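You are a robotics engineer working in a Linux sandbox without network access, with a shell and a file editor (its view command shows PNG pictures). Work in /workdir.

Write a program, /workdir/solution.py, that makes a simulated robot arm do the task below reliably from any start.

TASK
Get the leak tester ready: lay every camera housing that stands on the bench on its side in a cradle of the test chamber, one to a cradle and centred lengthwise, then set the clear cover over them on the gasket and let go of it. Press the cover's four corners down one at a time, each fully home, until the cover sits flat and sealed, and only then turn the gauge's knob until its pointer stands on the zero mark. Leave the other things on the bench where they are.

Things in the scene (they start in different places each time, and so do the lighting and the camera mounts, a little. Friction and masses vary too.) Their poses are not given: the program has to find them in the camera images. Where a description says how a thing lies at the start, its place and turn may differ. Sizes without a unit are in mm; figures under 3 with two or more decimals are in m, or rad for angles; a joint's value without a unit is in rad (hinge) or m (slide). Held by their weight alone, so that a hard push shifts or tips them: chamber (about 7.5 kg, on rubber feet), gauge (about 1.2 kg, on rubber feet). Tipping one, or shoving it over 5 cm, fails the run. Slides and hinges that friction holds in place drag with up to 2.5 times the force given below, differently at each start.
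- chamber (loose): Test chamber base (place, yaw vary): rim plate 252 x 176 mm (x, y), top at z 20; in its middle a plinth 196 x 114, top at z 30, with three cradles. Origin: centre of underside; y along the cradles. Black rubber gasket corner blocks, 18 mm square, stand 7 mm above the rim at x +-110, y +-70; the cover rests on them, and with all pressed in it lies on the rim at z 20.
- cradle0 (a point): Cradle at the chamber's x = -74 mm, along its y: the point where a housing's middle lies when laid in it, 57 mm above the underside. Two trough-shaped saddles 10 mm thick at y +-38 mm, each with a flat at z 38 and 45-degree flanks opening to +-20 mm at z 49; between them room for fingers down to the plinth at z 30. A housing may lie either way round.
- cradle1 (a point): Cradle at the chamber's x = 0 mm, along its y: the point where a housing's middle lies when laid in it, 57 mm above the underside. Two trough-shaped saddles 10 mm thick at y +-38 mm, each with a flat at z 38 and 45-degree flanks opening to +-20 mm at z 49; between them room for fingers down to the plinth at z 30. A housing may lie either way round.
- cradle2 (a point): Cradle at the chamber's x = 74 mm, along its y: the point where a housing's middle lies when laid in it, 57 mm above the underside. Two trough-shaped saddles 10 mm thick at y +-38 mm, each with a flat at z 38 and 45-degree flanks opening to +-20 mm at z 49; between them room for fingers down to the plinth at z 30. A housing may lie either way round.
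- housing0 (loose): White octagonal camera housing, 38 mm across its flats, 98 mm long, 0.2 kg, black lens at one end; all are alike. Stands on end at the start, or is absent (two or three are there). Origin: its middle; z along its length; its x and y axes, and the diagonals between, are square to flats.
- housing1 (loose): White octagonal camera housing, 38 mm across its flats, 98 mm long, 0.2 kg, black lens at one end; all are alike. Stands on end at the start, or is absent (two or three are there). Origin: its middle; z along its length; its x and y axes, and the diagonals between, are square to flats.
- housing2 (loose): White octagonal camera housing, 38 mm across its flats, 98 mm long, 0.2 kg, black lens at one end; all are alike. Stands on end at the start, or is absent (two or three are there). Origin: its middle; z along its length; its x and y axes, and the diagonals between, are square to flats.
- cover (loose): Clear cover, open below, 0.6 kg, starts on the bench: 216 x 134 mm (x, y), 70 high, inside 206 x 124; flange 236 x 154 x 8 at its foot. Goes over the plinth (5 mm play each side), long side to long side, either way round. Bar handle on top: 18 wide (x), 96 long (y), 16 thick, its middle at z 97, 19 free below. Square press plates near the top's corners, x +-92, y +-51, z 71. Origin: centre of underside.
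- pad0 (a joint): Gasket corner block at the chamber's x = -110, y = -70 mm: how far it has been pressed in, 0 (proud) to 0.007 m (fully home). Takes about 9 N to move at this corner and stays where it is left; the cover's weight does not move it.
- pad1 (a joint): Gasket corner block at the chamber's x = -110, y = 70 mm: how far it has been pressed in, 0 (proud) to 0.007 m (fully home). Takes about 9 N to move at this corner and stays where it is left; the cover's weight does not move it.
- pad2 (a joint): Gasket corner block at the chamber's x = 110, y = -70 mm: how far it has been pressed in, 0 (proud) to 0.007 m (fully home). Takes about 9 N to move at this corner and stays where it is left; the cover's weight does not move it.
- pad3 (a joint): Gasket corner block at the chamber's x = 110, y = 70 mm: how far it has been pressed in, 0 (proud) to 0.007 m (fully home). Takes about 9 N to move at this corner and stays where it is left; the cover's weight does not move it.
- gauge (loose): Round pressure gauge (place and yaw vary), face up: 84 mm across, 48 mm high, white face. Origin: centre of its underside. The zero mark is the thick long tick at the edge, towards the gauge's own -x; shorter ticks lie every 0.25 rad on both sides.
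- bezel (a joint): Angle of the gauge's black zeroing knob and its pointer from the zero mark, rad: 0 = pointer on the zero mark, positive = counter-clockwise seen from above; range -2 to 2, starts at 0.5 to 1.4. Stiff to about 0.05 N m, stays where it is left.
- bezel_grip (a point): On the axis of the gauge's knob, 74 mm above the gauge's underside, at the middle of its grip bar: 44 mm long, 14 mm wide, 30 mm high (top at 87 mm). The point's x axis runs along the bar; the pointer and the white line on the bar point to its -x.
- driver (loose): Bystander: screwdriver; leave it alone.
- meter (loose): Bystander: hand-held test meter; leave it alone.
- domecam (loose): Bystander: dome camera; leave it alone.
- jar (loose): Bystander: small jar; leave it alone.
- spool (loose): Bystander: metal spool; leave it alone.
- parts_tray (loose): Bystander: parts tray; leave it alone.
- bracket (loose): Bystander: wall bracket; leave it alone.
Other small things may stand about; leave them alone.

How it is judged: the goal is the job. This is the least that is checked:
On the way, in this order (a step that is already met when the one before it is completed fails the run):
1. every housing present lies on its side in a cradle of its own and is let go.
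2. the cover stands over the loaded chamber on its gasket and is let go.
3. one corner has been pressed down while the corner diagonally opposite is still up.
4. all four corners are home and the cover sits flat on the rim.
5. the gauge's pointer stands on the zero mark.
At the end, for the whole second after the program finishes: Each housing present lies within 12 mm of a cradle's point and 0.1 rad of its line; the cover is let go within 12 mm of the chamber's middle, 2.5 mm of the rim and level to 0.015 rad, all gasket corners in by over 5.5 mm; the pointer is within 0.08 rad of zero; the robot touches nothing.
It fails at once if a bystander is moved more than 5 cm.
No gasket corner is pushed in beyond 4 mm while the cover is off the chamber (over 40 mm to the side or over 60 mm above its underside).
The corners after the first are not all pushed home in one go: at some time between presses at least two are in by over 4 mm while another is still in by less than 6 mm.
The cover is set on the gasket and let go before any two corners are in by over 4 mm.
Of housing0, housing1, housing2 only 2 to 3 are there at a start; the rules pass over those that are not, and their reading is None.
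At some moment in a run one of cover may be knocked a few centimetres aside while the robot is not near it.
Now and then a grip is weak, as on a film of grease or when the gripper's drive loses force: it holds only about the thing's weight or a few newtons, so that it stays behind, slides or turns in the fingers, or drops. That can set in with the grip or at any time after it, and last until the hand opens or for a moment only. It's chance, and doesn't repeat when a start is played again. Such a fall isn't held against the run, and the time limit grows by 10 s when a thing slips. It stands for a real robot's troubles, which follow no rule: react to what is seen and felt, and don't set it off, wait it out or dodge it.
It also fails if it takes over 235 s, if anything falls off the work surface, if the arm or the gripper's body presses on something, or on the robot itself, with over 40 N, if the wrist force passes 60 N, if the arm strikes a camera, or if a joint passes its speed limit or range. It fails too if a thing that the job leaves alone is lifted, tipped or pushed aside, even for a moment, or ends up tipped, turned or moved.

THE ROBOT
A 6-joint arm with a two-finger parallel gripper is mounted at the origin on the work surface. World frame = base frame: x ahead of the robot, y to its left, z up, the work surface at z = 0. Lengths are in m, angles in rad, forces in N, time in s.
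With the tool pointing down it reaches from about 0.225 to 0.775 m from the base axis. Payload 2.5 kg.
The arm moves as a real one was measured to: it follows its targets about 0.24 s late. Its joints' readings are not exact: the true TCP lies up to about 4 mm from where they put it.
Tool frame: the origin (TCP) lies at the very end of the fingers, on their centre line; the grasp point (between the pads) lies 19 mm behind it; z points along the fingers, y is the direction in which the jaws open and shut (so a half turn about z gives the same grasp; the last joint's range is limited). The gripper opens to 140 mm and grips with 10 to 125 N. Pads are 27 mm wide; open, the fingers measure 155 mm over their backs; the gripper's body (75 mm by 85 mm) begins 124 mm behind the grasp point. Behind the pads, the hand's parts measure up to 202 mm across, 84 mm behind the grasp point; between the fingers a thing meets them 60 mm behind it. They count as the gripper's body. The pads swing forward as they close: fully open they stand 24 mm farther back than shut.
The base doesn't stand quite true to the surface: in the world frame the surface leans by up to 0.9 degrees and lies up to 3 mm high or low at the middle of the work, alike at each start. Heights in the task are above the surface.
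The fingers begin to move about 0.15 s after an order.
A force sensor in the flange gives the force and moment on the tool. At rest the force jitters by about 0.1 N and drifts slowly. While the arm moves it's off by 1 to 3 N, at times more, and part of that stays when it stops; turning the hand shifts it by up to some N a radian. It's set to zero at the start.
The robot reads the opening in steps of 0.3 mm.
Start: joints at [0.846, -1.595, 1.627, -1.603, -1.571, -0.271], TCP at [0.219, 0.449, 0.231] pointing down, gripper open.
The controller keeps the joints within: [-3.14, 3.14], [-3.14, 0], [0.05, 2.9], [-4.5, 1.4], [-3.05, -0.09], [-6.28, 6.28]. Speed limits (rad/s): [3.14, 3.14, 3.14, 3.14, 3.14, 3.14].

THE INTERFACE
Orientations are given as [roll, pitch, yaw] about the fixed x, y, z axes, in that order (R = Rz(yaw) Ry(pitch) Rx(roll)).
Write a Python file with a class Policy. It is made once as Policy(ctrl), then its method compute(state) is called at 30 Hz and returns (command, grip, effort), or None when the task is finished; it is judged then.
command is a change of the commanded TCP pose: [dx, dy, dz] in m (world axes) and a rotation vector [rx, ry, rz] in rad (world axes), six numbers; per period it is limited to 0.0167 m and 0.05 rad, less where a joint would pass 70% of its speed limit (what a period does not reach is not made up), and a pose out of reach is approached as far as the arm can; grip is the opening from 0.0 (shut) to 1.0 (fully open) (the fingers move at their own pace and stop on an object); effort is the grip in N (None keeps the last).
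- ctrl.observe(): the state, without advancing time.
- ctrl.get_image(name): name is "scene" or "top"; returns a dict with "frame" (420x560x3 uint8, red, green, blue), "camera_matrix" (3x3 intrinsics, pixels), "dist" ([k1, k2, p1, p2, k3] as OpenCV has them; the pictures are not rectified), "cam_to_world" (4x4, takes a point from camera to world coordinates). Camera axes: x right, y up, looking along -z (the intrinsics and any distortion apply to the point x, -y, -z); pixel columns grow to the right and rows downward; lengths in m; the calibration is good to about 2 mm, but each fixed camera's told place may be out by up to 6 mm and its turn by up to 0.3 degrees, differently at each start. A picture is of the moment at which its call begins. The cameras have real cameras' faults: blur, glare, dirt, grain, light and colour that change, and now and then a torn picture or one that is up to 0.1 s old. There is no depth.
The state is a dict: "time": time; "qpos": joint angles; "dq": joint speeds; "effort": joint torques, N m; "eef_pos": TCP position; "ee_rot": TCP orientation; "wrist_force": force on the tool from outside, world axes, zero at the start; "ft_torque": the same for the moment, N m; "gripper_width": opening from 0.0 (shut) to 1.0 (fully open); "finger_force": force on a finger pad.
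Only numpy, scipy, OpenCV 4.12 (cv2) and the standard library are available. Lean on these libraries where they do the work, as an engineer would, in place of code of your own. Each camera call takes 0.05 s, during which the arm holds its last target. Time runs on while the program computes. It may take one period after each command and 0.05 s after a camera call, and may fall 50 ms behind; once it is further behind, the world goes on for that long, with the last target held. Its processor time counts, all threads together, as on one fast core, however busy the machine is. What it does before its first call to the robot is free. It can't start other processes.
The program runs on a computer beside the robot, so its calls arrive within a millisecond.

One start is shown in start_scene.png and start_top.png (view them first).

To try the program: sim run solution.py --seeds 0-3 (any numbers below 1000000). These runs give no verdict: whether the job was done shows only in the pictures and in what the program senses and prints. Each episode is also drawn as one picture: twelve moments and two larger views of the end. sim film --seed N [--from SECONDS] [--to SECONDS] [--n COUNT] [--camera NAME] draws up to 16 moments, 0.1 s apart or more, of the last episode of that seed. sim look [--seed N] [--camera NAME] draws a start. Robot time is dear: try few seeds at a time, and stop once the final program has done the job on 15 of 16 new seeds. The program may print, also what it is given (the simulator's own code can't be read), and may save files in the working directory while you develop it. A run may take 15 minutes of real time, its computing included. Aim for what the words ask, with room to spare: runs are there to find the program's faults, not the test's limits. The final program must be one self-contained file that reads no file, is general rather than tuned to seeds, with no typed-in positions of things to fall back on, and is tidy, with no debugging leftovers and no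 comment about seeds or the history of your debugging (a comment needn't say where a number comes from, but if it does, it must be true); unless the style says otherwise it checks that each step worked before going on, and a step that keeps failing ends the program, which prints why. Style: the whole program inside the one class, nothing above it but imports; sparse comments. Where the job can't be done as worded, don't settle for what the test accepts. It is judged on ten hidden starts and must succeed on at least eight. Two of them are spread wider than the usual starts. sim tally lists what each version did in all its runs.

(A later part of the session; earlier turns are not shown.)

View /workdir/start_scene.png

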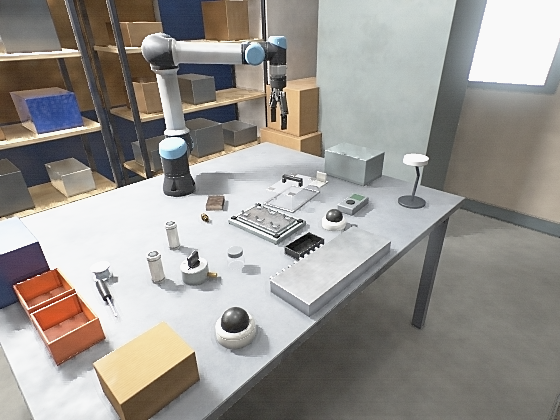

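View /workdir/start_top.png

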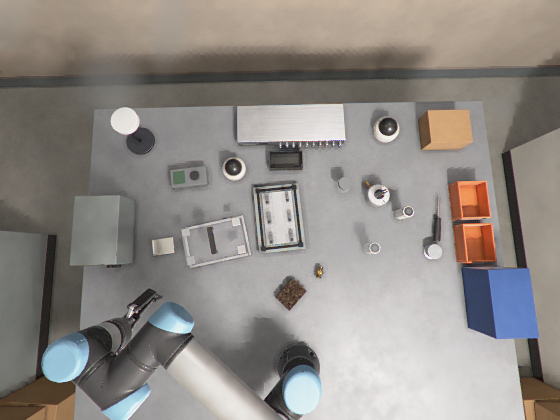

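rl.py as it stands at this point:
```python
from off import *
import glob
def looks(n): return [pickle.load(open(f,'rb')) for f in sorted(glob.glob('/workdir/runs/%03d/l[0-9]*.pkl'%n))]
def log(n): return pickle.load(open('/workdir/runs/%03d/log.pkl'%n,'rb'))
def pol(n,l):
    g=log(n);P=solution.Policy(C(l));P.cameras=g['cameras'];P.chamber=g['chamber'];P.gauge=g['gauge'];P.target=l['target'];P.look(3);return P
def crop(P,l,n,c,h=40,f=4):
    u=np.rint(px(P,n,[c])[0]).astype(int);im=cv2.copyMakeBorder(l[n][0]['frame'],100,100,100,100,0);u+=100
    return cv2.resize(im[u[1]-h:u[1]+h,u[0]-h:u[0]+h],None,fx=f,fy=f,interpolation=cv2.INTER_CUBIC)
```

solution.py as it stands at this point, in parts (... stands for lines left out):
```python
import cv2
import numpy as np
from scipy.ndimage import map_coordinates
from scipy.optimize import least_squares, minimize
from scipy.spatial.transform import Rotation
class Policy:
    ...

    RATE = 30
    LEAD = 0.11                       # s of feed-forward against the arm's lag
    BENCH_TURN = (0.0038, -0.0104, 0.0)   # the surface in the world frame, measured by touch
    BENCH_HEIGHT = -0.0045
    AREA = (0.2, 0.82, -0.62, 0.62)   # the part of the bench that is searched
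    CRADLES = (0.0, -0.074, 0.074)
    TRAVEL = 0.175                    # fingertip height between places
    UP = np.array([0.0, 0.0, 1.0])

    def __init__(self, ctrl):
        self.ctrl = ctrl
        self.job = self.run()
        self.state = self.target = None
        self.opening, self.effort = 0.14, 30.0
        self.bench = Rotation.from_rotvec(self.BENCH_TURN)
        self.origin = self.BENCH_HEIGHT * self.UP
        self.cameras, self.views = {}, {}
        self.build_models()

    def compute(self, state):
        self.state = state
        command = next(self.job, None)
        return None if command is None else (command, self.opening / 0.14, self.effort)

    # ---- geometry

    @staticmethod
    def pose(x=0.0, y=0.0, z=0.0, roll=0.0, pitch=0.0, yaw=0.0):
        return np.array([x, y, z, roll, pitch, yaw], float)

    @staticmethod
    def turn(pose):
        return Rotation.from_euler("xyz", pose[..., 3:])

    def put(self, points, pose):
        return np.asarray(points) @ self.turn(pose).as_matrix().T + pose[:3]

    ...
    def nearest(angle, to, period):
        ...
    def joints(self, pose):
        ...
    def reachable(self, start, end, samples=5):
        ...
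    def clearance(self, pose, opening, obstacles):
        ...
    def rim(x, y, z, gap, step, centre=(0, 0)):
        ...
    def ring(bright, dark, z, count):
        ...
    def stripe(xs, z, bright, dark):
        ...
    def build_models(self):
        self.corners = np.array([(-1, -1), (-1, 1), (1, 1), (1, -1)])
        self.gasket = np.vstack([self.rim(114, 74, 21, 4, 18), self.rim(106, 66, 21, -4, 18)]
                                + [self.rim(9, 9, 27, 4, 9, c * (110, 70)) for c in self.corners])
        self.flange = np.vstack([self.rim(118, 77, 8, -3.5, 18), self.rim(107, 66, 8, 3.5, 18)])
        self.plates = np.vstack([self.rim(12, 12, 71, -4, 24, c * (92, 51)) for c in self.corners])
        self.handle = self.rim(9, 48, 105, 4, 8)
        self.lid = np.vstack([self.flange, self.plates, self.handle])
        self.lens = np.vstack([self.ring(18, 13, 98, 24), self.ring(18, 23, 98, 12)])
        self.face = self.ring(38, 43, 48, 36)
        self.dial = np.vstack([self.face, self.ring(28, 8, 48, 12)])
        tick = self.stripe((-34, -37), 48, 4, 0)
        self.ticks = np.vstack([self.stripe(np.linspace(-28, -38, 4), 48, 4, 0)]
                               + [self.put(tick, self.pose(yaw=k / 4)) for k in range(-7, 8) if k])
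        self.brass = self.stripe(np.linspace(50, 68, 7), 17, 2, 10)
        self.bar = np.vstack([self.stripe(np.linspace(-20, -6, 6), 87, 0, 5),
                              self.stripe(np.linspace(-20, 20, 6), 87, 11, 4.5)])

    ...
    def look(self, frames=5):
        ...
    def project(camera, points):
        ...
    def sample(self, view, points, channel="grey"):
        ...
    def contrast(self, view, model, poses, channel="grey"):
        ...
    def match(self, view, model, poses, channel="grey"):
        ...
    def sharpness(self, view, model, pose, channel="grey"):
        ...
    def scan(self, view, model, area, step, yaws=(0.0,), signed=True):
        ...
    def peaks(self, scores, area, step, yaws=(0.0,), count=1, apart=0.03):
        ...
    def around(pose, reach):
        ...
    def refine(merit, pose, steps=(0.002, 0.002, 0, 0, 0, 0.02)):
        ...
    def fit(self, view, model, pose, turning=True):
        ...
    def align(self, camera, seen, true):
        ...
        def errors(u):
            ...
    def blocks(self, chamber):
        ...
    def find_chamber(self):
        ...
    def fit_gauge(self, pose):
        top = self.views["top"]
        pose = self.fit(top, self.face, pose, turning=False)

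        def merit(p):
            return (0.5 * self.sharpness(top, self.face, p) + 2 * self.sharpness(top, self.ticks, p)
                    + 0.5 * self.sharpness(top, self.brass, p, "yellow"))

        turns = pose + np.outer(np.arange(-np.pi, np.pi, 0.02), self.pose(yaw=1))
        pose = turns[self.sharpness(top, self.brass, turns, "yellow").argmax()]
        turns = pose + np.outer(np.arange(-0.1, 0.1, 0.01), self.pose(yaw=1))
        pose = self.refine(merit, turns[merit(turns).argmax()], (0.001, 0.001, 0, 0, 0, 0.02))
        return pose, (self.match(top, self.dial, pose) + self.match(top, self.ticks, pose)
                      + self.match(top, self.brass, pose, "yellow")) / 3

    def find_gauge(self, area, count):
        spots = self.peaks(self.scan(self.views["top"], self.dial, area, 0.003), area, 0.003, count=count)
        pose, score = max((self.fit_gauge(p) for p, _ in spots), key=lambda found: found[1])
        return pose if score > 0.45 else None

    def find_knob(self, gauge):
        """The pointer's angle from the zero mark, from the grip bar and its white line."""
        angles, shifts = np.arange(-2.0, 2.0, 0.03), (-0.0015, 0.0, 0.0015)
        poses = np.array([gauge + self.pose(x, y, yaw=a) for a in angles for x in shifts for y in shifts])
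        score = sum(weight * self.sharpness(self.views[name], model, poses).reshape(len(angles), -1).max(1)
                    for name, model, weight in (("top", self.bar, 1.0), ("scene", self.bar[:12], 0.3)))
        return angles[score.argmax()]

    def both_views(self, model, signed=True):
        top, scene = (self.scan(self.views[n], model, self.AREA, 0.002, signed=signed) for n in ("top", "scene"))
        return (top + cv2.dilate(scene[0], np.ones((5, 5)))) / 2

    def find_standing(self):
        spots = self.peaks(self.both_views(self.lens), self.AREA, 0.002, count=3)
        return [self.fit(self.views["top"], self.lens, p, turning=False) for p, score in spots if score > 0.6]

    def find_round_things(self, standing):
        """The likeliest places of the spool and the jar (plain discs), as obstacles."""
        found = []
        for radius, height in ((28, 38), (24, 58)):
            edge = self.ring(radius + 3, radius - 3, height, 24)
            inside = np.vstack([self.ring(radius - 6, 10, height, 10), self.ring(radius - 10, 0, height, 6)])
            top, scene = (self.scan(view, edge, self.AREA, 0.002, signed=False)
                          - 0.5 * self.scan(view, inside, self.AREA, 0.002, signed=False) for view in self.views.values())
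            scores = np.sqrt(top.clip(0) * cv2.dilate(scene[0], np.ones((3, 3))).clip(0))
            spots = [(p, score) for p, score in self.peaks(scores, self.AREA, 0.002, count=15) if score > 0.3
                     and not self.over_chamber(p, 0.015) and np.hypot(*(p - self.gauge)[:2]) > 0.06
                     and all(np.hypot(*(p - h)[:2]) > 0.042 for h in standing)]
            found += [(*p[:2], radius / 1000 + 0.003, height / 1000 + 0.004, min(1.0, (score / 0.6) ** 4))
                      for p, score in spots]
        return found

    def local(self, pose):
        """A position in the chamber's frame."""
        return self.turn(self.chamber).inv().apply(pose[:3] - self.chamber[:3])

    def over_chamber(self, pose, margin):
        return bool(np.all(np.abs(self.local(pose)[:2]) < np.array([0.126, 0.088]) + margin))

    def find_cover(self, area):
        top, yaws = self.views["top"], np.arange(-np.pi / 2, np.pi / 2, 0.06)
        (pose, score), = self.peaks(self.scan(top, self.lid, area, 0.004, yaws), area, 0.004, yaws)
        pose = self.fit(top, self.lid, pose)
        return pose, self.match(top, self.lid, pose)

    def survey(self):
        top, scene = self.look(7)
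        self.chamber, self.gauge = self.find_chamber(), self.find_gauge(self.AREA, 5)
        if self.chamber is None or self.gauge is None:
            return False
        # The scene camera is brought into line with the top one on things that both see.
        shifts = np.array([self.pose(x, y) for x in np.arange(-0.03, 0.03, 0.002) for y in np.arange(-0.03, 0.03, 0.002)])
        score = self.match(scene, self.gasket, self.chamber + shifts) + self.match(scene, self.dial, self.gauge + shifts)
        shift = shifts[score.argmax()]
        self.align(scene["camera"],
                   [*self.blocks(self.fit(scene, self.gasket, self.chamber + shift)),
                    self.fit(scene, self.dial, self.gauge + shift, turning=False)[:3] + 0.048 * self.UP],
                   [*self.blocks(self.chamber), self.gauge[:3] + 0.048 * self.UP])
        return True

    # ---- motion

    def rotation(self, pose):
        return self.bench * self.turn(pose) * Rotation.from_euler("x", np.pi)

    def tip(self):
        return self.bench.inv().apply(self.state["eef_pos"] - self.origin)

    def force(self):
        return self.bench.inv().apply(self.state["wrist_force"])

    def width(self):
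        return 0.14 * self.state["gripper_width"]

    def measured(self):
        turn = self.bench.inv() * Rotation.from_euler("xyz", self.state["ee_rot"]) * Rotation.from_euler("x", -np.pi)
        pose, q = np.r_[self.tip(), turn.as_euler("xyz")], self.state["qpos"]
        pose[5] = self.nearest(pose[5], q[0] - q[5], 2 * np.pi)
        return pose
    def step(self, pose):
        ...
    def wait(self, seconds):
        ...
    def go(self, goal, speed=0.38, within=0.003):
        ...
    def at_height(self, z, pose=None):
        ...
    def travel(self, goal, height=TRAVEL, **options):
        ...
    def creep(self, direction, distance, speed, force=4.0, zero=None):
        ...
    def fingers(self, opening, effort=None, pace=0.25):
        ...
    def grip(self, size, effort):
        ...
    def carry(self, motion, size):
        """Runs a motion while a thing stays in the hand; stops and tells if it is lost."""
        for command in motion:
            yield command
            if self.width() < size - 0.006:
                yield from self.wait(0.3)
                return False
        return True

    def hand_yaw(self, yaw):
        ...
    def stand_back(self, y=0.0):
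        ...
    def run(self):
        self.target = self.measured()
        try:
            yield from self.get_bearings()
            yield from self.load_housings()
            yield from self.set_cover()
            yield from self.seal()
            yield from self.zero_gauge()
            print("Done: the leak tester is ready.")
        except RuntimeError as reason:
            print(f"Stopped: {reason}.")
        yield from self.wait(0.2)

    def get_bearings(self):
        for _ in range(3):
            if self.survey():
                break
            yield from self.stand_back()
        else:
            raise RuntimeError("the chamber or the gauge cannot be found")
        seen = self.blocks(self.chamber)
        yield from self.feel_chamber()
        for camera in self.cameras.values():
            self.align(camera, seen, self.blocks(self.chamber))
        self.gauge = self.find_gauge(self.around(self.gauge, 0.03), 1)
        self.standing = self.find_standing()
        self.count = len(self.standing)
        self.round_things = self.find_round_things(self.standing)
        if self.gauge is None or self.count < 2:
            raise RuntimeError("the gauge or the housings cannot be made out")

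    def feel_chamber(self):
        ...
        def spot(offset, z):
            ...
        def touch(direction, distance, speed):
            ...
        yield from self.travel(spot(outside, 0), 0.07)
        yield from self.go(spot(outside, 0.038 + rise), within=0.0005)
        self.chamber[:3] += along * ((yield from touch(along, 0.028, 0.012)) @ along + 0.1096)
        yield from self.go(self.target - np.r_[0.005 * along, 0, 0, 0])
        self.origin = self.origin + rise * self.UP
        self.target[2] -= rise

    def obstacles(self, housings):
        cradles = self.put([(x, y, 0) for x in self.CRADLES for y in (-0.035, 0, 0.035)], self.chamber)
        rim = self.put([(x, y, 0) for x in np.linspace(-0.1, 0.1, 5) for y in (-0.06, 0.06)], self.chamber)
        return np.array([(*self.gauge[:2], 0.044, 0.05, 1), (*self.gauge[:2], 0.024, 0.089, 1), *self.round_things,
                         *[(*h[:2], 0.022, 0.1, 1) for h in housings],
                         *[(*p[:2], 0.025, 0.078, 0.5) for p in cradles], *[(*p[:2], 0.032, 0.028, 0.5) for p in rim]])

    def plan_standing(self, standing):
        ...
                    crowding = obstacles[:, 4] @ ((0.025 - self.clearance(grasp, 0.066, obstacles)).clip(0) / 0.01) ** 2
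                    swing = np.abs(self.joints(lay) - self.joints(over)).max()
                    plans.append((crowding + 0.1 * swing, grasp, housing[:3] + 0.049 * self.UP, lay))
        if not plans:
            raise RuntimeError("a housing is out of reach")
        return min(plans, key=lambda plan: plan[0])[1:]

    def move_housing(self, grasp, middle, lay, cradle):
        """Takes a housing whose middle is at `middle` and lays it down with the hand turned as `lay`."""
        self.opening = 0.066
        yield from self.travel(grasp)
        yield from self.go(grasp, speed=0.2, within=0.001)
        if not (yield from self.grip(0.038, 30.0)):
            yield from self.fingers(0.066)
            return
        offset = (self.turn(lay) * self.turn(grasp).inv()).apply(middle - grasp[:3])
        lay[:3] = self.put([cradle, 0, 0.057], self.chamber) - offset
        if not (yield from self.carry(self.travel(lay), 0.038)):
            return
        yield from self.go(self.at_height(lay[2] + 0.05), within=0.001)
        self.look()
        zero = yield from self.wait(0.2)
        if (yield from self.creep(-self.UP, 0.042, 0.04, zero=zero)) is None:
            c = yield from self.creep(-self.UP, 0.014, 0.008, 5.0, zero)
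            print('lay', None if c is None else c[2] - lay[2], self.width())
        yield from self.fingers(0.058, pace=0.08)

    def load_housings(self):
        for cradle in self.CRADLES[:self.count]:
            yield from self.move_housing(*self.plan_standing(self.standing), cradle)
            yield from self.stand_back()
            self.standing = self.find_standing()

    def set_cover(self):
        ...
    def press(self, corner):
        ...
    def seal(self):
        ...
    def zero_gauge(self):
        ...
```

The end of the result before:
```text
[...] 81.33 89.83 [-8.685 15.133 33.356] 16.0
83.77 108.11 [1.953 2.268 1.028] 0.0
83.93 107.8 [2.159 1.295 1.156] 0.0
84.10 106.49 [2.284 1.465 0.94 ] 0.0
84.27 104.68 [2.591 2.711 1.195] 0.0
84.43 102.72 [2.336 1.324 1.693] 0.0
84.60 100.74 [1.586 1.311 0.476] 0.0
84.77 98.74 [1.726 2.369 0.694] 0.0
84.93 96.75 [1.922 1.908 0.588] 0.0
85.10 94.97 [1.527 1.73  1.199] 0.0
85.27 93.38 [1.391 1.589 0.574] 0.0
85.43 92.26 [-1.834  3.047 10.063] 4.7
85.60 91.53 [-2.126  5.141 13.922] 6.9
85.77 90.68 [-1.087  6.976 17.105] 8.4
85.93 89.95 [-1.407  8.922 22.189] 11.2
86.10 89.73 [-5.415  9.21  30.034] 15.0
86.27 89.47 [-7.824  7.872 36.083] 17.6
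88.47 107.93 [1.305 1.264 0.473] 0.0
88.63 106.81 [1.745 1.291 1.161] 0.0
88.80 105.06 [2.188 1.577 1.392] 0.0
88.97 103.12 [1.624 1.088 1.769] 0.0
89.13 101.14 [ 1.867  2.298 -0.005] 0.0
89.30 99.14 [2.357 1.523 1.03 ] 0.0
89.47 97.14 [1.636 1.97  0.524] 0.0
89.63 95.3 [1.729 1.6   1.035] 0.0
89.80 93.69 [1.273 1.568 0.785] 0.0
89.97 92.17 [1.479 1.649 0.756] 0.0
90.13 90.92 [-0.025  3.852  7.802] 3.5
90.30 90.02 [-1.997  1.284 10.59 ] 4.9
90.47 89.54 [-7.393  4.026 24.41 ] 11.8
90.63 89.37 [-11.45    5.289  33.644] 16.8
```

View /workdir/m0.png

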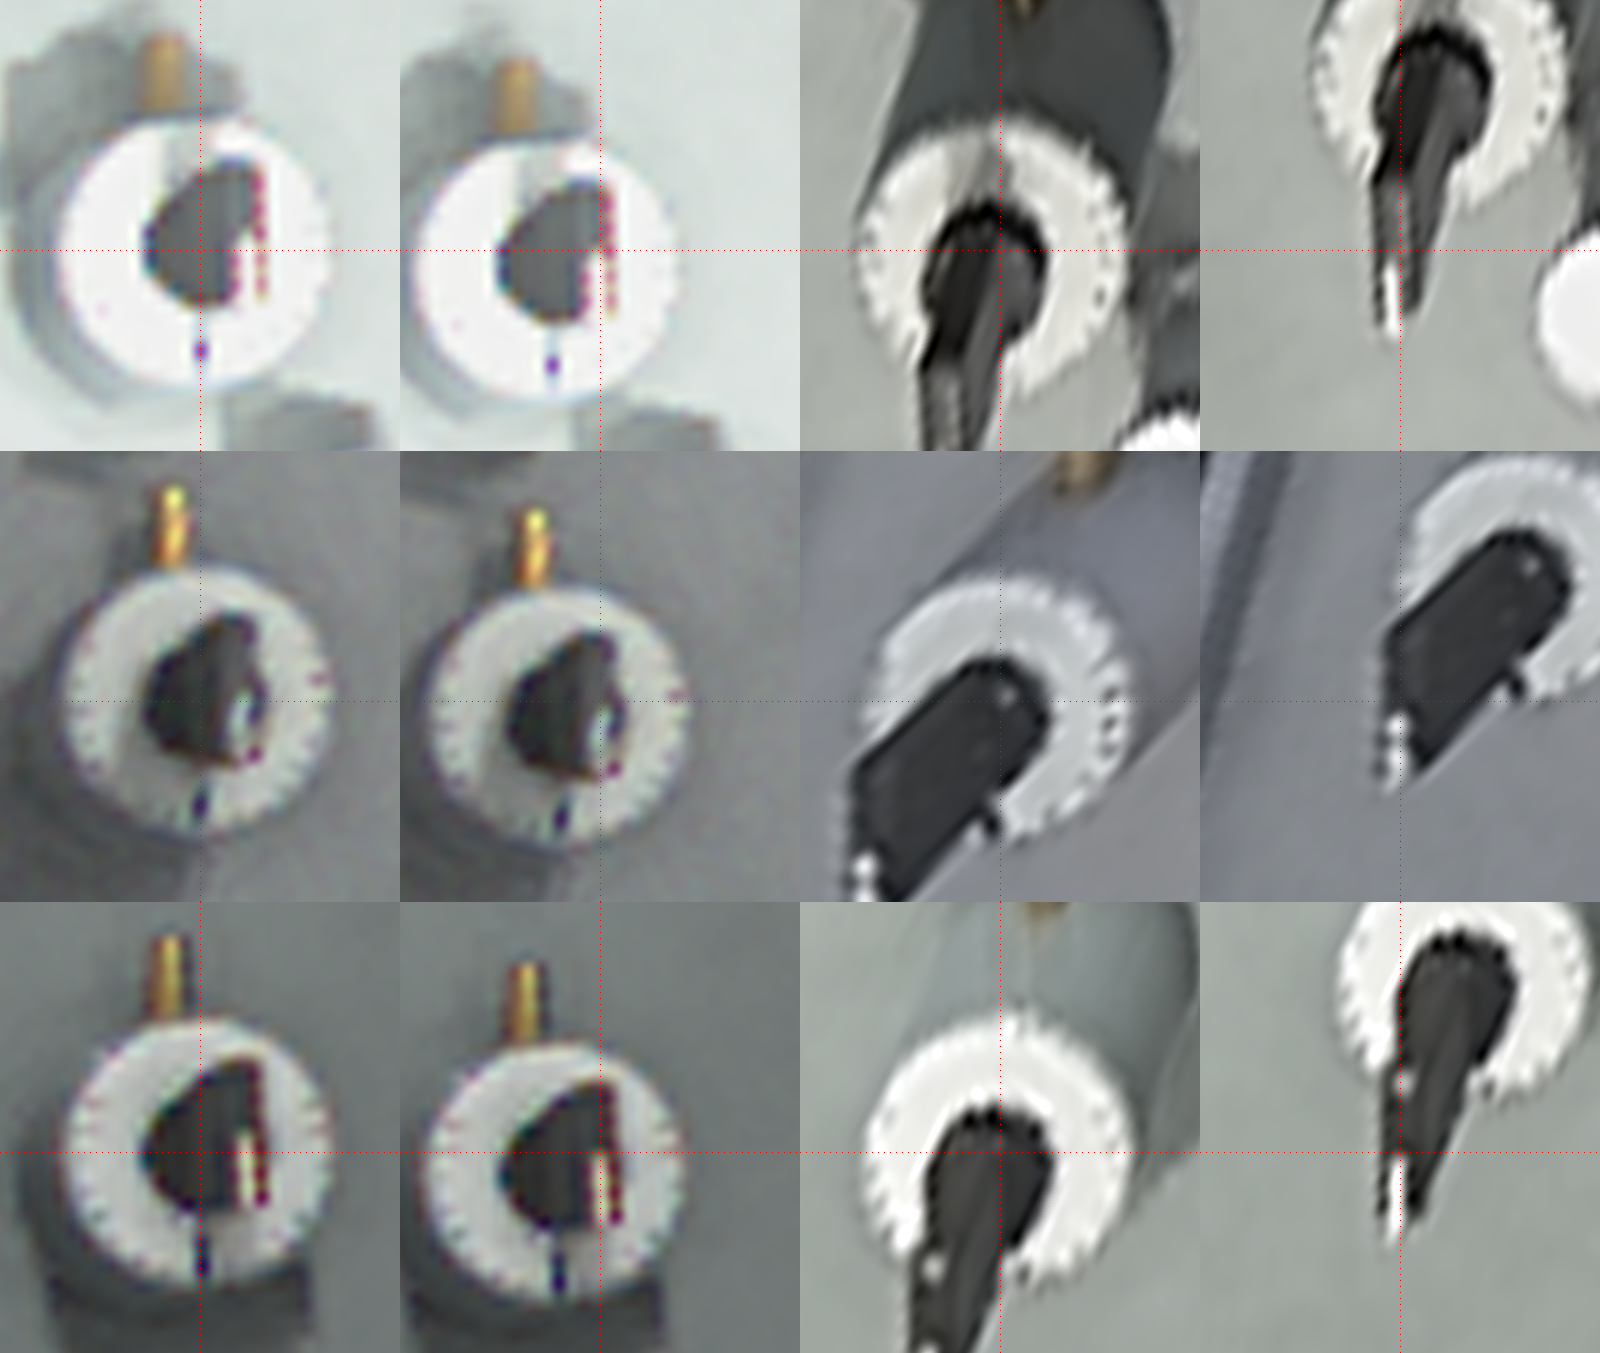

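```bash
cd /workdir; cp solution.py v1.py; python3 - <<'E'
s=open('solution.py').read()
s=s.replace("TRAVEL = 0.175 ","TRAVEL = 0.185 ")
s=s.replace('''    @staticmethod
    def nearest(''','''    def grid(self, pose, x=0.0, y=0.0, z=0.0, roll=0.0, pitch=0.0, yaw=0.0):
        """All poses that differ from one by the given offsets, x and y along its heading."""
        offsets = np.stack(np.meshgrid(x, y, z, roll, pitch, yaw), axis=-1).reshape(-1, 6)
        offsets[:, :3] = self.put(offsets[:, :3], self.pose(yaw=pose[5]))
        return pose + offsets

    @staticmethod
    def span(reach, step):
        return step * np.arange(-round(reach / step), round(reach / step) + 1)

    @staticmethod
    def nearest(''')
s=s.replace('''        self.lens = np''','''        self.arch = np.array([[(0, y, 97 + s * 17), (0, y, 97)] for y in range(-30, 31, 12) for s in (-1, 1)]
                             + [[(0, s * y, z), (0, s * 42, z)] for s in (-1, 1) for y in (24, 60) for z in (76, 82)]) / 1000
        seams = [[(x + side, 20 * np.sin(a), 20 * np.cos(a)), (x, 20 * np.sin(a), 20 * np.cos(a))]
                 for x in (-38.5, 38.5) for side in (-5, 5) for a in np.linspace(-0.7, 0.7, 5)]
        flanks = [[(x, s * 14, 0), (x, s * 25, 0)] for x in np.linspace(-45, 45, 7) for s in (-1, 1)]
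        self.barrel = np.array(seams + flanks) / 1000   # a housing along x, seen from +z
        self.lens = np''')
s=s.replace('''        turns = pose + np.outer(np.arange(-np.pi, np.pi, 0.02), self.pose(yaw=1))
''','''        turns = self.grid(pose, yaw=self.span(np.pi, 0.02))
''').replace("turns = pose + np.outer(np.arange(-0.1, 0.1, 0.01), self.pose(yaw=1))","turns = self.grid(pose, yaw=self.span(0.1, 0.01))")
s=s.replace("shifts = np.array([self.pose(x, y) for x in np.arange(-0.03, 0.03, 0.002) for y in np.arange(-0.03, 0.03, 0.002)])","shifts = self.grid(self.pose(), self.span(0.03, 0.002), self.span(0.03, 0.002))")
a=s.index('    def find_knob');b=s.index('    def both_views')
s=s[:a]+'''    def find_knob(self):
        """The pointer's rough angle from the zero mark, from the grip bar and its white line."""
        angles, shifts = self.span(2.0, 0.03), self.span(0.0015, 0.0015)
        poses = self.grid(self.gauge, shifts, shifts, yaw=angles)
        score = sum(weight * self.sharpness(self.views[name], model, poses).reshape(-1, len(angles)).max(0)
                    for name, model, weight in (("top", self.bar, 1.0), ("scene", self.bar[:12], 0.3)))
        return angles[score.argmax()]

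'''+s[b:]
a=s.index('    def both_views');b=s.index('    def find_round_things')
s=s[:a]+'''    def find_standing(self):
        top, scene = (self.scan(view, self.lens, self.AREA, 0.002) for view in self.views.values())
        spots = self.peaks((top + cv2.dilate(scene[0], np.ones((5, 5)))) / 2, self.AREA, 0.002, count=3)
        return [self.fit(self.views["top"], self.lens, p, turning=False) for p, score in spots if score > 0.62]

    def housing_match(self, poses):
        """How well both cameras show a housing along the x axis of each pose."""
        poses, total = np.array(poses), 0.0
        for view in self.views.values():
            poses[..., 3] = 0.0
            sight = self.turn(poses).inv().apply(view["camera"]["place"] - poses[..., :3])
            poses[..., 3] = np.arctan2(-sight[..., 1], sight[..., 2])
            total = total + self.match(view, self.barrel, poses) / 2
        return total

    def fit_housing(self, poses):
        pose = poses[self.housing_match(poses).argmax()]
        pose = self.refine(self.housing_match, pose, (0.002, 0.002, 0.002, 0, 0.04, 0.04))
        return pose, self.housing_match(pose)

    def cradle(self, x):
        return np.r_[self.put([x, 0, 0.057], self.chamber), 0, 0, self.chamber[5] + np.pi / 2]

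    def loaded(self, x):
        """Tells if a housing lies well in the cradle at the chamber's x."""
        cradle = self.cradle(x)
        pose, score = self.fit_housing(self.grid(cradle, self.span(0.03, 0.002), self.span(0.002, 0.002)))
        across, along, up = np.abs(self.local(pose) - (x, 0, 0.057))
        return (score > 0.4 and across < 0.006 and along < 0.007 and up < 0.008
                and np.hypot(*(pose - cradle)[4:]) < 0.12)

    def sight_line(self, point, heights):
        """Shifts that take a point to other heights without moving it in the top picture."""
        ray = self.cameras["top"]["place"] - point
        return np.outer((heights - point[2]) / ray[2], np.r_[ray, 0, 0, 0])

    def find_lying(self, known):
        """The likeliest fallen or badly laid housing away from the `known` places, or None."""
        yaws, flat = np.arange(-np.pi / 2, np.pi / 2, 0.08), self.barrel + 0.03 * self.UP
        flat[..., 2] = flat[..., 2].round(2)
        scores = self.scan(self.views["top"], flat, self.AREA, 0.002, yaws)
        found = []
        for spot, _ in self.peaks(scores, self.AREA, 0.002, yaws, count=14, apart=0.015):
            spot[2] = 0.03
            poses = self.grid(spot, self.span(0.004, 0.002), self.span(0.003, 0.003), pitch=self.span(0.5, 0.125))
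            poses = poses[:, None] + self.sight_line(spot[:3], np.arange(0.019, 0.1, 0.005))
            pose, score = self.fit_housing(poses.reshape(-1, 6))
            if all(np.hypot(*(pose - other)[:2]) > 0.025 for other in known):
                found.append((score, pose))
        score, pose = max(found, key=lambda f: f[0], default=(0.0, None))
        return pose if score > 0.4 else None

    def find_held(self, expected):
        """A housing in the hand, which may have slid or turned between the pads."""
        poses = self.grid(expected, self.span(0.048, 0.002), z=np.arange(-0.045, 0.02, 0.003), pitch=self.span(1.55, 0.1))
        scores = self.housing_match(poses)
        change = np.abs(poses - expected)
        unmoved = (np.linalg.norm(change[:, :3], axis=1) < 0.006) & (change[:, 4] < 0.15)
        slipped = scores.max() > max(0.35, scores[unmoved].max() + 0.1)
        return poses[scores.argmax()] if slipped else expected

'''+s[b:]
a=s.index('    def find_cover');b=s.index('    def survey')
s=s[:a]+'''    def cover_match(self, poses):
        top, scene = self.views.values()
        return (0.6 * self.match(top, self.lid, poses) + 0.2 * self.match(scene, self.arch, poses)
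                + 0.2 * np.tanh(np.abs(self.contrast(scene, self.flange, poses)) / 0.2).mean(-1))

    def find_cover(self):
        """The cover's pose, and whether it lies on the "bench", on the "chamber" or "askew"."""
        top, yaws = self.views["top"], np.arange(-np.pi / 2, np.pi / 2, 0.06)
        shifts = self.span(0.012, 0.003)
        poses = self.grid(self.at_height(0.027, self.chamber), shifts, shifts, yaw=self.span(0.06, 0.03))
        on_chamber = self.fit(top, self.lid, poses[self.match(top, self.lid, poses).argmax()])
        (spot, _), = self.peaks(self.scan(top, self.lid, self.AREA, 0.004, yaws), self.AREA, 0.004, yaws)
        on_bench = self.fit(top, self.lid, spot)
        found = [(self.cover_match(on_chamber), on_chamber, "chamber")]
        if not any(self.over_chamber(p, -0.008) for p in self.put(self.flange[:, 0], on_bench)):
            found.append((self.cover_match(on_bench), on_bench, "bench"))
        if self.cover_fell or max(f[0] for f in found) < 0.5:
            handles = self.peaks(self.scan(top, self.handle, self.AREA, 0.003, yaws), self.AREA, 0.003, yaws, count=5)
            for handle, _ in handles:
                handle[2] = 0.105
                poses = self.grid(handle, roll=self.span(0.7, 0.07), pitch=self.span(0.56, 0.07), yaw=self.span(0.03, 0.03))
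                poses[:, :3] -= self.turn(poses).apply(0.105 * self.UP)
                poses = (poses[:, None] + self.sight_line(handle[:3], np.arange(0.105, 0.2, 0.012))).reshape(-1, 6)
                pose = self.refine(self.cover_match, poses[self.cover_match(poses).argmax()],
                                   (0.003, 0.003, 0.005, 0.04, 0.04, 0.03))
                found.append((self.cover_match(pose) - 0.06, pose, "askew"))
        score, pose, where = max(found, key=lambda f: f[0])
        if score < 0.35:
            raise RuntimeError("the cover cannot be found")
        return pose, where

    def cover_error(self, cover):
        """How far the cover's walls are from being centred round the plinth."""
        twist = abs(self.nearest(cover[5] - self.chamber[5], 0.0, np.pi))
        return np.max(np.abs(self.local(cover)[:2]) + twist * np.array([0.057, 0.098]))

'''+s[b:]
s=s.replace('''        self.build_models()

''','''        self.cover_fell = False
        self.build_models()

''',1)
s=s.replace('''        self.round_things = self.find_round_things(self.standing)
''','''        self.round_things = self.find_round_things(self.standing)
        top = self.views["top"]
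        self.first_view = dict(top, clutter=cv2.GaussianBlur(np.abs(cv2.Laplacian(top["grey"], -1, ksize=3)), (0, 0), 1.2))
''').replace("        self.standing = self.find_standing()\n        self.count = len(self.standing)","        standing = self.find_standing()\n        self.count = len(standing)").replace("find_round_things(self.standing)","find_round_things(standing)")
s=s.replace('''            yield from self.load_housings()
            yield from self.set_cover()
            yield from self.seal()
''','''            yield from self.close_chamber()
''')
s=s.replace('''        """Runs a motion while a thing stays in the hand; stops and tells if it is lost."""''','''        """Runs a motion for as long as a thing stays in the hand; tells if it did."""''')
s=s[:s.index('    def obstacles(')]
s+='''    def obstacles(self, standing, loaded):
        cradles = [(*self.put([x, y, 0], self.chamber)[:2], 0.022, 0.078 if x in loaded else 0.05, 0.5)
                   for x in self.CRADLES for y in ((-0.035, 0, 0.035) if x in loaded else (-0.038, 0.038))]
        rim = self.put([(x, y, 0) for x in np.linspace(-0.1, 0.1, 7) for y in (-0.06, 0.06)], self.chamber)
        return np.array([(*self.gauge[:2], 0.044, 0.05, 1), (*self.gauge[:2], 0.024, 0.089, 1), *self.round_things,
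                         *[(*h[:2], 0.022, 0.1, 1) for h in standing], *cradles, *[(*p[:2], 0.03, 0.028, 0.5) for p in rim]])

    def crowding(self, grasp, opening, obstacles, room):
        return obstacles[:, 4] @ ((room - self.clearance(grasp, opening, obstacles)).clip(0) / 0.01) ** 2

    def plan_standing(self, standing, loaded):
        """The most open way to take any standing housing, with the hand leaning by 45 degrees."""
        plans = []
        for housing in standing:
            obstacles = self.obstacles([h for h in standing if h is not housing], loaded)
            for heading in np.arange(0, 2 * np.pi, np.pi / 18):
                yaw = self.hand_yaw(heading)
                pitch = np.pi / 4 * np.cos(yaw - heading)
                grasp = self.pose(*housing[:2], 0.052, 0, pitch, yaw)
                grasp[:3] = self.put([0, 0, -0.012], grasp)
                over = self.at_height(self.TRAVEL, grasp)
                lay = self.pose(*self.chamber[:2], self.TRAVEL, 0, -pitch, self.crosswise(yaw))
                if self.reachable(grasp, over, 2) and self.reachable(over, lay):
                    swing = np.abs(self.joints(lay) - self.joints(over)).max()
                    plans.append((self.crowding(grasp, 0.066, obstacles, 0.025) + 0.1 * swing, grasp, 0.066,
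                                  self.pose(*housing[:2], 0.049, 0, np.sign(pitch) * np.pi / 2, yaw)))
        if not plans:
            raise RuntimeError("a housing is out of reach")
        return min(plans, key=lambda plan: plan[0])[1:]

    def plan_lying(self, housing, standing, loaded):
        """The most open way to take a lying housing from above."""
        yaw, obstacles = self.hand_yaw(housing[5]), self.obstacles(standing, loaded)
        housing = np.r_[housing[:4], housing[4] * np.cos(yaw - housing[5]), yaw]
        plans = []
        for shift in self.span(0.03, 0.005):
            for opening in (0.066, 0.052):
                grasp = np.r_[self.put([shift, 0, 0], housing), 0, 0, yaw]
                grasp[2] = max(grasp[2] - 0.011, 0.036 if self.over_chamber(grasp, 0.0) else 0.008)
                tips = self.put([(x, s * (opening / 2 + 0.004), 0.005) for x in (-0.012, 0, 0.012) for s in (-1, 1)], grasp)
                clutter = 0.0 if self.over_chamber(grasp, 0.0) else self.sample(self.first_view, tips, "clutter").max()
                plans.append((self.crowding(grasp, opening, obstacles, 0.008) + clutter + (shift / 0.03) ** 2 - 10 * opening,
                              grasp, opening, housing))
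        plan = min(plans, key=lambda plan: plan[0])[1:]
        if np.isnan(self.joints(self.at_height(self.TRAVEL, plan[0]))).any():
            raise RuntimeError("a fallen housing is out of reach")
        return plan

    def crosswise(self, yaw):
        """The hand yaw nearest `yaw` at which the jaws shut along the chamber's length."""
        return self.nearest(self.chamber[5] + np.pi / 2, yaw, np.pi)

    def hand_for(self, held, hand, goal):
        """The hand pose that brings a thing from `held` to `goal`, given the `hand` pose that holds it now."""
        turn = self.turn(goal) * self.turn(held).inv()
        pose = np.r_[goal[:3] + turn.apply(hand[:3] - held[:3]), (turn * self.turn(hand)).as_euler("xyz")]
        pose[5] = self.nearest(pose[5], goal[5], 2 * np.pi)
        return pose

    def set_down(self, z, slow, force):
        """Lowers what is held until it stands, expected at fingertip height z; returns how much higher it was."""
        zero = yield from self.wait(0.2)
        contact = yield from self.creep(-self.UP, max(self.target[2] - z - slow, 0.0), 0.028, force, zero)
        if contact is None:
            contact = yield from self.creep(-self.UP, self.target[2] - z + 0.009, 0.009, force, zero)
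        return (self.tip() if contact is None else contact)[2] - z

    def move_housing(self, grasp, opening, housing, cradle):
        """One try at taking a housing and laying it in a cradle; the next look tells how it went."""
        self.opening = opening
        yield from self.travel(grasp)
        if grasp[4]:
            yield from self.go(grasp, speed=0.2, within=0.001)
        else:
            yield from self.go(self.at_height(grasp[2] + 0.055), within=0.001)
            yield from self.creep(-self.UP, 0.055, 0.022)
            grasp = self.target
        if not (yield from self.grip(0.038, 25.0)):
            yield from self.fingers(opening)
            return
        goal = self.cradle(cradle)
        goal[5] = self.crosswise(grasp[5])
        above = self.pose(z=0.06)
        if not (yield from self.carry(self.travel(self.hand_for(housing, grasp, goal)), 0.038)):
            return
        yield from self.go(self.hand_for(housing, grasp, goal + above), within=0.001)
        self.look(3)
        held = self.find_held(goal + above)
        lay = self.hand_for(held, self.target, goal)
        if abs(lay[4]) > 1.0:   # turned too far in the fingers for this way round
            held[4] += np.sign(lay[4]) * -np.pi
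            lay = self.hand_for(held, self.target, goal)
        if abs(lay[4]) > 1.0:   # it points along the fingers: stand it back where it came from
            held[4] = self.nearest(held[4], self.target[4] + np.pi / 2, np.pi)
            lay = self.hand_for(held, self.target, self.pose(*housing[:2], 0.049, 0, np.pi / 2, housing[5]))
            yield from self.travel(lay, 0.22)
        if not (yield from self.carry(self.go(lay + above * 0.8), 0.038)):
            return
        yield from self.set_down(lay[2], 0.014, 5.0)
        yield from self.fingers(0.058, pace=0.08)

    def load_housings(self):
        misses = 0
        for _ in range(self.count + 7):
            loaded, standing = [x for x in self.CRADLES if self.loaded(x)], self.find_standing()
            if len(loaded) >= self.count and not standing:
                return
            free, plan = [x for x in self.CRADLES if x not in loaded], None
            if len(loaded) + len(standing) < self.count:
                housing = self.find_lying(standing + [self.cradle(x) for x in loaded])
                if housing is not None:
                    plan = self.plan_lying(housing, standing, loaded)
                    if self.over_chamber(housing, 0.0):
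                        free.sort(key=lambda x: abs(x - self.local(housing)[0]))
            if plan is None and standing and (misses or len(loaded) + len(standing) >= self.count):
                plan = self.plan_standing(standing, loaded)
            if plan is None or not free:   # the arm itself may hide it
                misses += 1
                if misses > 3:
                    raise RuntimeError("a housing cannot be found")
                yield from self.stand_back(0.22 if misses % 2 else -0.22)
            else:
                yield from self.move_housing(*plan, free[0])
                yield from self.stand_back()
        raise RuntimeError("the housings will not stay in their cradles")

    def take_cover(self, cover, where):
        """Grips the cover's handle; tells if it is held."""
        grasp = np.r_[self.put([0, 0, 0.08], cover), (self.turn(cover) * Rotation.from_euler("z", np.pi / 2)).as_euler("xyz")]
        yaw = self.hand_yaw(grasp[5])
        grasp[3:] = *(grasp[3:5] * np.cos(yaw - grasp[5])), yaw
        up = self.turn(grasp).apply(self.UP)
        over = grasp + np.r_[0.04 * up, 0, 0, 0]
        if where == "askew":   # its height is unsure, so the fingers feel for the cover's top
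            self.opening = 0.07
            yield from self.travel(over, 0.23)
            yield from self.go(over, within=0.001)
            if (yield from self.creep(-up, 0.062, 0.012)) is not None:
                yield from self.go(self.target + np.r_[0.009 * up, 0, 0, 0])
            return (yield from self.grip(0.018, 40.0))
        # A pinch over the handle's ends centres the cover in the direction in which the grip will not.
        quarter = self.pose(yaw=np.copysign(np.pi / 2, self.target[5] - yaw))
        self.opening = 0.125
        yield from self.travel(over + quarter)
        yield from self.go(self.at_height(over[2] - 0.014), within=0.002)
        if (yield from self.creep(-up, 0.03, 0.025)) is not None or not (yield from self.grip(0.096, 25.0)):
            return False
        yield from self.fingers(0.12)
        yield from self.go(over + quarter)
        self.opening = 0.06
        yield from self.go(over, within=0.001)
        yield from self.go(grasp, speed=0.1, within=0.001)
        return (yield from self.grip(0.018, 30.0))

    def move_cover(self, cover, where, goal):
        """One try at moving the cover; tells if it was felt to land at the goal's height."""
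        landed = False
        if (yield from self.take_cover(cover, where)):
            lay = self.pose(*goal[:2], goal[2] + 0.08, yaw=self.nearest(goal[5] + np.pi / 2, self.target[5], np.pi))
            height = 0.23 if where == "askew" else self.TRAVEL
            if (yield from self.carry(self.travel(lay, height, speed=0.25, within=0.001), 0.018)):
                yield from self.go(self.at_height(lay[2] + 0.075), within=0.001)
                landed = abs((yield from self.set_down(lay[2], 0.028, 7.0))) < 0.0012
            self.cover_fell = not landed
        yield from self.fingers(self.width() + 0.025, pace=0.08)
        yield from self.stand_back()
        return landed

    def set_cover(self, again):
        """Loads the housings and sets the cover over them; `again` lifts and resets even one that looks seated."""
        landed = False
        for _ in range(7):
            cover, where = self.find_cover()
            if where == "chamber" and not again and self.cover_error(cover) < (0.006 if landed else 0.004):
                return
            if where == "bench":
                yield from self.load_housings()
                cover, where = self.find_cover()
                if where == "bench" and not self.cover_fell:
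                    self.cover_place = cover
            goal = self.cover_place if where == "askew" else self.at_height(0.027, self.chamber)
            landed, again = (yield from self.move_cover(cover, where, goal)), False
        raise RuntimeError("the cover will not sit on the gasket")

    def press(self, corner):
        """Pushes one corner's plate down to a firm stop; tells if that corner is home."""
        plate = np.r_[self.put([*(corner * (0.092, 0.051)), 0.108], self.chamber), 0, 0, self.hand_yaw(self.chamber[5])]
        yield from self.travel(plate, 0.148)
        yield from self.go(plate, within=0.001)
        zero = yield from self.wait(0.2)
        load, drift = np.zeros(3), np.zeros(2)
        while load[2] < 37.0 and np.linalg.norm(self.force()) < 50.0 and self.tip()[2] > 0.086:
            # The plate swings outwards as the cover tilts. The fingers give way to it, or they would
            # force the other corners in as well.
            drag = load[:2] * (load[2] > 3.0)
            drift += 0.0005 * drag / self.RATE
            speed = np.interp(load[2], (2, 5, 35), (0.009, 0.0035, 0.002))
            yield self.step(np.r_[plate[:2] + (drift + 0.0005 * self.LEAD * drag).clip(-0.007, 0.007),
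                                  self.target[2] - speed / self.RATE, plate[3:]])
            load = self.force() - zero
        height = self.tip()[2]
        yield self.step(self.at_height(height + 0.003))
        return 0.086 < height < 0.092

    def seal(self):
        """Presses the corners in turn; tells if the cover then lies flat on the rim."""
        self.opening = 0.0
        for _ in range(2):
            for corner in self.corners:
                if not (yield from self.press(corner)) and not (yield from self.press(corner)):
                    return False
            middle = self.pose(*self.chamber[:2], 0.131, yaw=self.target[5])
            yield from self.travel(middle, 0.148)
            yield from self.go(middle, within=0.0005)
            top = yield from self.creep(-self.UP, 0.009, 0.005)
            if top is not None and top[2] < 0.1257:
                return True
        return False

    def close_chamber(self):
        for attempt in range(3):
            yield from self.set_cover(again=attempt > 0)
            sealed = yield from self.seal()
            yield from self.stand_back()
            if sealed:
                return
        raise RuntimeError("the cover will not press home")

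    def zero_gauge(self):
        """A firm grip lines the bar up with the hand, so the hand's yaw then gives the pointer's."""
        bar = None
        for _ in range(6):
            gauge = self.find_gauge(self.around(self.gauge, 0.05), 2)
            if gauge is None:
                yield from self.stand_back(0.2)
                continue
            self.gauge = gauge
            angle = self.find_knob()
            if bar is not None and abs(self.nearest(bar - gauge[5] - angle, 0.0, np.pi)) < 0.3:
                angle = self.nearest(bar - gauge[5], angle, np.pi)
                if abs(angle) < 0.02:
                    return
            grasp, bar = self.pose(*gauge[:2], 0.064, yaw=self.hand_yaw(gauge[5] + angle)), None
            self.opening = 0.05
            yield from self.travel(grasp)
            yield from self.go(grasp, speed=0.15, within=0.001)
            if (yield from self.grip(0.014, 25.0)):
                yield from self.go(grasp - self.pose(yaw=angle), within=0.0008)
                if self.width() < 0.0138 and self.state["finger_force"] > 10.0:
                    bar = self.target[5]
            yield from self.fingers(0.05, pace=0.08)
            yield from self.stand_back()
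        raise RuntimeError("the pointer will not stay on the zero mark")
'''
open('solution.py','w').write(s)
E
export OMP_NUM_THREADS=1 OPENBLAS_NUM_THREADS=1; python3 - <<'E'
from rl import *
for n in (0,1,2):
  ls=looks(n)
  for i,l in enumerate(ls):
    P=pol(n,l);t=time.time()
    if l['who']=='move_housing':
        e=P.cradle(P.CRADLES[i//2])+P.pose(z=.05);p,s=P.fit_housing(P.grid(e,P.span(.004,.002)));h=P.find_held(e)
        print(n,i,'held',round(s,2),(p-e),h is e,round(time.time()-t,2))
    elif l['who']!='set_cover' and i<11:
        o=[]
        for x in P.CRADLES:
            c=P.cradle(x);p,s=P.fit_housing(P.grid(c,P.span(.03,.002),P.span(.002,.002)));o.append('%.2f %s %s'%(s,np.r_[(P.local(p)-(x,0,.057))*1000,(p-c)[4:]*100].round().astype(int),P.loaded(x)))
        t=time.time();c,w=P.find_cover();print(n,i,o,w,'%.2f'%P.cover_match(c),round(time.time()-t,2))
        if i in(6,9):
            P.cover_fell=True;t=time.time();c,w=P.find_cover();print('   fell',w,round(time.time()-t,2));t=time.time()
            h=P.find_lying([]);print('   lying',h,round(time.time()-t,2),P.find_lying([P.cradle(x) for x in P.CRADLES]))
o=[]
for s in SEEDS:
    d=load(s);P=solution.Policy(C(d));P.survey();c,w=P.find_cover();h=P.find_lying([]);o.append((s,w,round(float(P.cover_match(c)),2),None if h is None else (round(float(P.housing_match(h)),2),h[:3].round(2).tolist()),any(P.loaded(x) for x in P.CRADLES)));print(o[-1])
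E
```

```text
0 0 ['0.22 [  1 -24  -4  -4   2] False', '0.23 [-2  7 -2 -3  4] False', '0.32 [  4 -24   3  -3  -4] False'] bench 0.68 0.28
0 1 held 0.43 [ 0.002 -0.003  0.004  0.     0.07  -0.018] False 0.75
0 2 ['0.82 [ 2 -2  2  0 -2] True', '0.18 [-4  6 -3 -1  8] False', '0.32 [ 5  6 -1 -2  0] False'] bench 0.68 0.26
0 3 held 0.64 [ 0.002 -0.     0.003  0.     0.04   0.043] True 0.56
0 4 ['0.81 [ 2 -2  2  1 -1] True', '0.63 [-2  0  2 -2  2] True', '0.30 [ 5  6 -1 -2  0] False'] bench 0.68 0.25
0 5 held 0.57 [ 0.001 -0.002  0.005  0.     0.003 -0.051] True 0.64
0 6 ['0.67 [ 2 -3  3  4  0] True', '0.64 [ 1  0  2  0 -1] True', '0.84 [-1 -1  3 -4  0] True'] bench 0.68 0.25
   fell bench 2.23
   lying [ 0.618 -0.115  0.06   0.    -0.032  1.397] 0.96 [ 0.482 -0.055  0.016  0.    -0.064  1.301]
0 9 ['0.42 [ 0 -3  4  2 -1] True', '0.38 [ 0  0  1  1 -2] False', '0.72 [ 0 -1  2  3  2] True'] chamber 0.85 0.25
   fell chamber 2.39
   lying [ 0.62  -0.115  0.06   0.    -0.008  1.383] 0.92 [ 0.76  -0.041  0.027  0.    -0.109 -1.352]
0 10 ['0.37 [-3 -2  1  1  0] False', '0.35 [ 1  0  2  4 -3] False', '0.72 [ 0 -2 -1  1  4] True'] chamber 0.81 0.25
1 0 ['0.28 [  6   6  -5 -13  -6] False', '0.29 [-2  0  0  0  2] False', '0.33 [4 2 1 0 0] False'] bench 0.72 0.25
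1 1 held 0.53 [ 0.002 -0.003  0.002  0.     0.087  0.005] True 0.79
1 2 ['0.79 [ 1 -2  0  2 -1] True', '0.28 [-9  5  0  8  0] False', '0.44 [ 4  4 -2 -6 -2] True'] bench 0.72 0.25
1 3 held 0.8 [ 0.004 -0.003  0.003  0.     0.034  0.015] True 0.59
1 4 ['0.82 [ 1 -2  0  2  0] True', '0.76 [ 5 -3  1  8  1] True', '0.37 [ 4  2  1 -1  0] False'] bench 0.72 0.25
1 5 held 0.62 [ 0.001  0.001 -0.001  0.    -0.098  0.073] True 0.73
1 6 ['0.77 [-1 -1  2 -4  2] True', '0.85 [ 1 -1  5  1 -2] True', '0.86 [ 1  0  2 -2  1] True'] bench 0.72 0.25
   fell bench 2.18
   lying [ 0.473 -0.064  0.062  0.     0.01   1.549] 0.87 [ 0.488 -0.032  0.016  0.    -0.08  -1.465]
1 9 ['0.38 [-2  0  0  4  0] False', '0.51 [ 1 -2  1  0  4] True', '0.67 [ 1  0  2 -1  1] True'] chamber 0.84 0.25
   fell chamber 2.24
   lying [ 0.564 -0.02   0.017  0.    -0.007  1.472] 0.89 [ 0.564 -0.02   0.017  0.    -0.007  1.472]
1 10 ['0.41 [ 1 -1 -1  3  3] True', '0.44 [ 2 -3 -1  4  8] True', '0.57 [ 3  0 -2 -2 -1] True'] chamber 0.74 0.26
2 0 ['0.24 [ 2  5 -1 -6 -2] False', '0.29 [-2 23  0 -3  1] False', '0.43 [ 4  2 -4  4  0] True'] bench 0.83 0.26
2 1 held 0.71 [ 0.002 -0.     0.002  0.    -0.024  0.04 ] True 0.78
2 2 ['0.91 [ 0 -1  3  3 -1] True', '0.45 [-1  1 -3  5  7] True', '0.41 [ 3  2 -2  1  1] True'] bench 0.83 0.26
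2 3 held 0.74 [ 0.001 -0.003  0.002  0.     0.064 -0.018] True 0.59
2 4 ['0.90 [ 0  0  2 -1  3] True', '0.93 [-2 -1  3  2  1] True', '0.41 [ 3  2 -3  0  0] True'] bench 0.83 0.26
2 5 held 0.51 [-0.002 -0.    -0.     0.     0.013  0.02 ] True 0.75
2 6 ['0.89 [ 0  0  3 -2  3] True', '0.91 [-2 -1  3  2  1] True', '0.89 [ 2 -3  1  3  1] True'] bench 0.76 0.26
   fell bench 2.27
   lying [ 0.5   -0.055  0.06   0.     0.015  1.544] 0.95 [ 0.658 -0.089  0.026  0.    -0.104  1.44 ]
2 9 ['0.53 [0 0 3 3 1] True', '0.48 [ 0 -2 -1  2  3] True', '0.72 [ 2 -2 -1  2  3] True'] chamber 0.87 0.27
   fell chamber 2.43
   lying [ 0.652 -0.061  0.056  0.     0.016  1.565] 0.93 [ 0.678 -0.036  0.019  0.     0.031  1.559]
2 10 ['0.56 [1 0 3 4 1] True', '0.40 [-2 -2  0  0  2] True', '0.71 [ 1 -2  1  0  2] True'] chamber 0.82 0.27
(0, 'bench', 0.84, (0.61, [0.51, -0.06, 0.02]), False)
(1, 'bench', 0.81, (0.59, [0.65, -0.07, 0.03]), False)
(2, 'bench', 0.79, (0.6, [0.59, -0.06, 0.02]), True)
(3, 'bench', 0.78, (0.55, [0.61, -0.0, 0.04]), False)
(4, 'bench', 0.71, (0.6, [0.57, -0.04, 0.02]), True)
(5, 'bench', 0.76, (0.58, [0.75, 0.03, 0.02]), False)
(6, 'bench', 0.58, (0.6, [0.5, -0.04, 0.03]), False)
(7, 'bench', 0.78, (0.58, [0.65, -0.1, 0.04]), False)
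(8, 'bench', 0.79, (0.59, [0.61, -0.04, 0.02]), False)
(9, 'bench', 0.57, (0.56, [0.5, 0.15, 0.02]), False)
(10, 'bench', 0.78, (0.59, [0.58, -0.0, 0.03]), False)
(11, 'bench', 0.7, (0.6, [0.75, -0.04, 0.03]), False)
(12, 'bench', 0.85, (0.55, [0.52, -0.14, 0.03]), True)
(13, 'bench', 0.81, (0.55, [0.61, -0.05, 0.02]), False)
(14, 'bench', 0.88, (0.56, [0.48, -0.03, 0.04]), False)
(15, 'bench', 0.76, (0.6, [0.64, 0.13, 0.02]), False)
(17, 'bench', 0.84, (0.57, [0.47, -0.01, 0.02]), False)
(18, 'askew', 0.52, (0.64, [0.64, -0.02, 0.02]), True)
(19, 'bench', 0.74, (0.65, [0.64, -0.1, 0.02]), True)
(20, 'bench', 0.78, (0.6, [0.64, -0.11, 0.03]), False)
(21, 'bench', 0.85, (0.5, [0.7, 0.15, 0.07]), False)
(22, 'bench', 0.85, (0.6, [0.74, 0.01, 0.07]), True)
(23, 'bench', 0.79, (0.55, [0.65, 0.07, 0.04]), True)
(24, 'bench', 0.83, (0.56, [0.65, 0.05, 0.02]), True)
(25, 'bench', 0.73, (0.58, [0.5, -0.13, 0.02]), False)
(26, 'bench', 0.79, (0.57, [0.61, 0.03, 0.04]), False)
(27, 'bench', 0.72, (0.57, [0.75, 0.03, 0.07]), False)
(28, 'bench', 0.59, (0.55, [0.55, 0.04, 0.03]), True)
(29, 'bench', 0.77, (0.5, [0.57, -0.15, 0.02]), False)
(30, 'bench', 0.76, (0.56, [0.72, -0.08, 0.02]), False)
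(31, 'bench', 0.55, (0.55, [0.75, 0.01, 0.02]), False)
(32, 'bench', 0.79, (0.58, [0.47, 0.12, 0.02]), False)
(33, 'bench', 0.86, (0.6, [0.66, -0.07, 0.03]), False)
(34, 'bench', 0.65, (0.61, [0.46, -0.04, 0.02]), True)
(35, 'bench', 0.83, (0.58, [0.65, -0.1, 0.02]), False)
(36, 'bench', 0.83, (0.61, [0.65, -0.06, 0.02]), True)
(37, 'bench', 0.78, (0.59, [0.46, 0.02, 0.02]), False)
(38, 'bench', 0.79, (0.54, [0.65, -0.07, 0.03]), True)
(39, 'bench', 0.69, (0.54, [0.62, 0.04, 0.02]), False)
```

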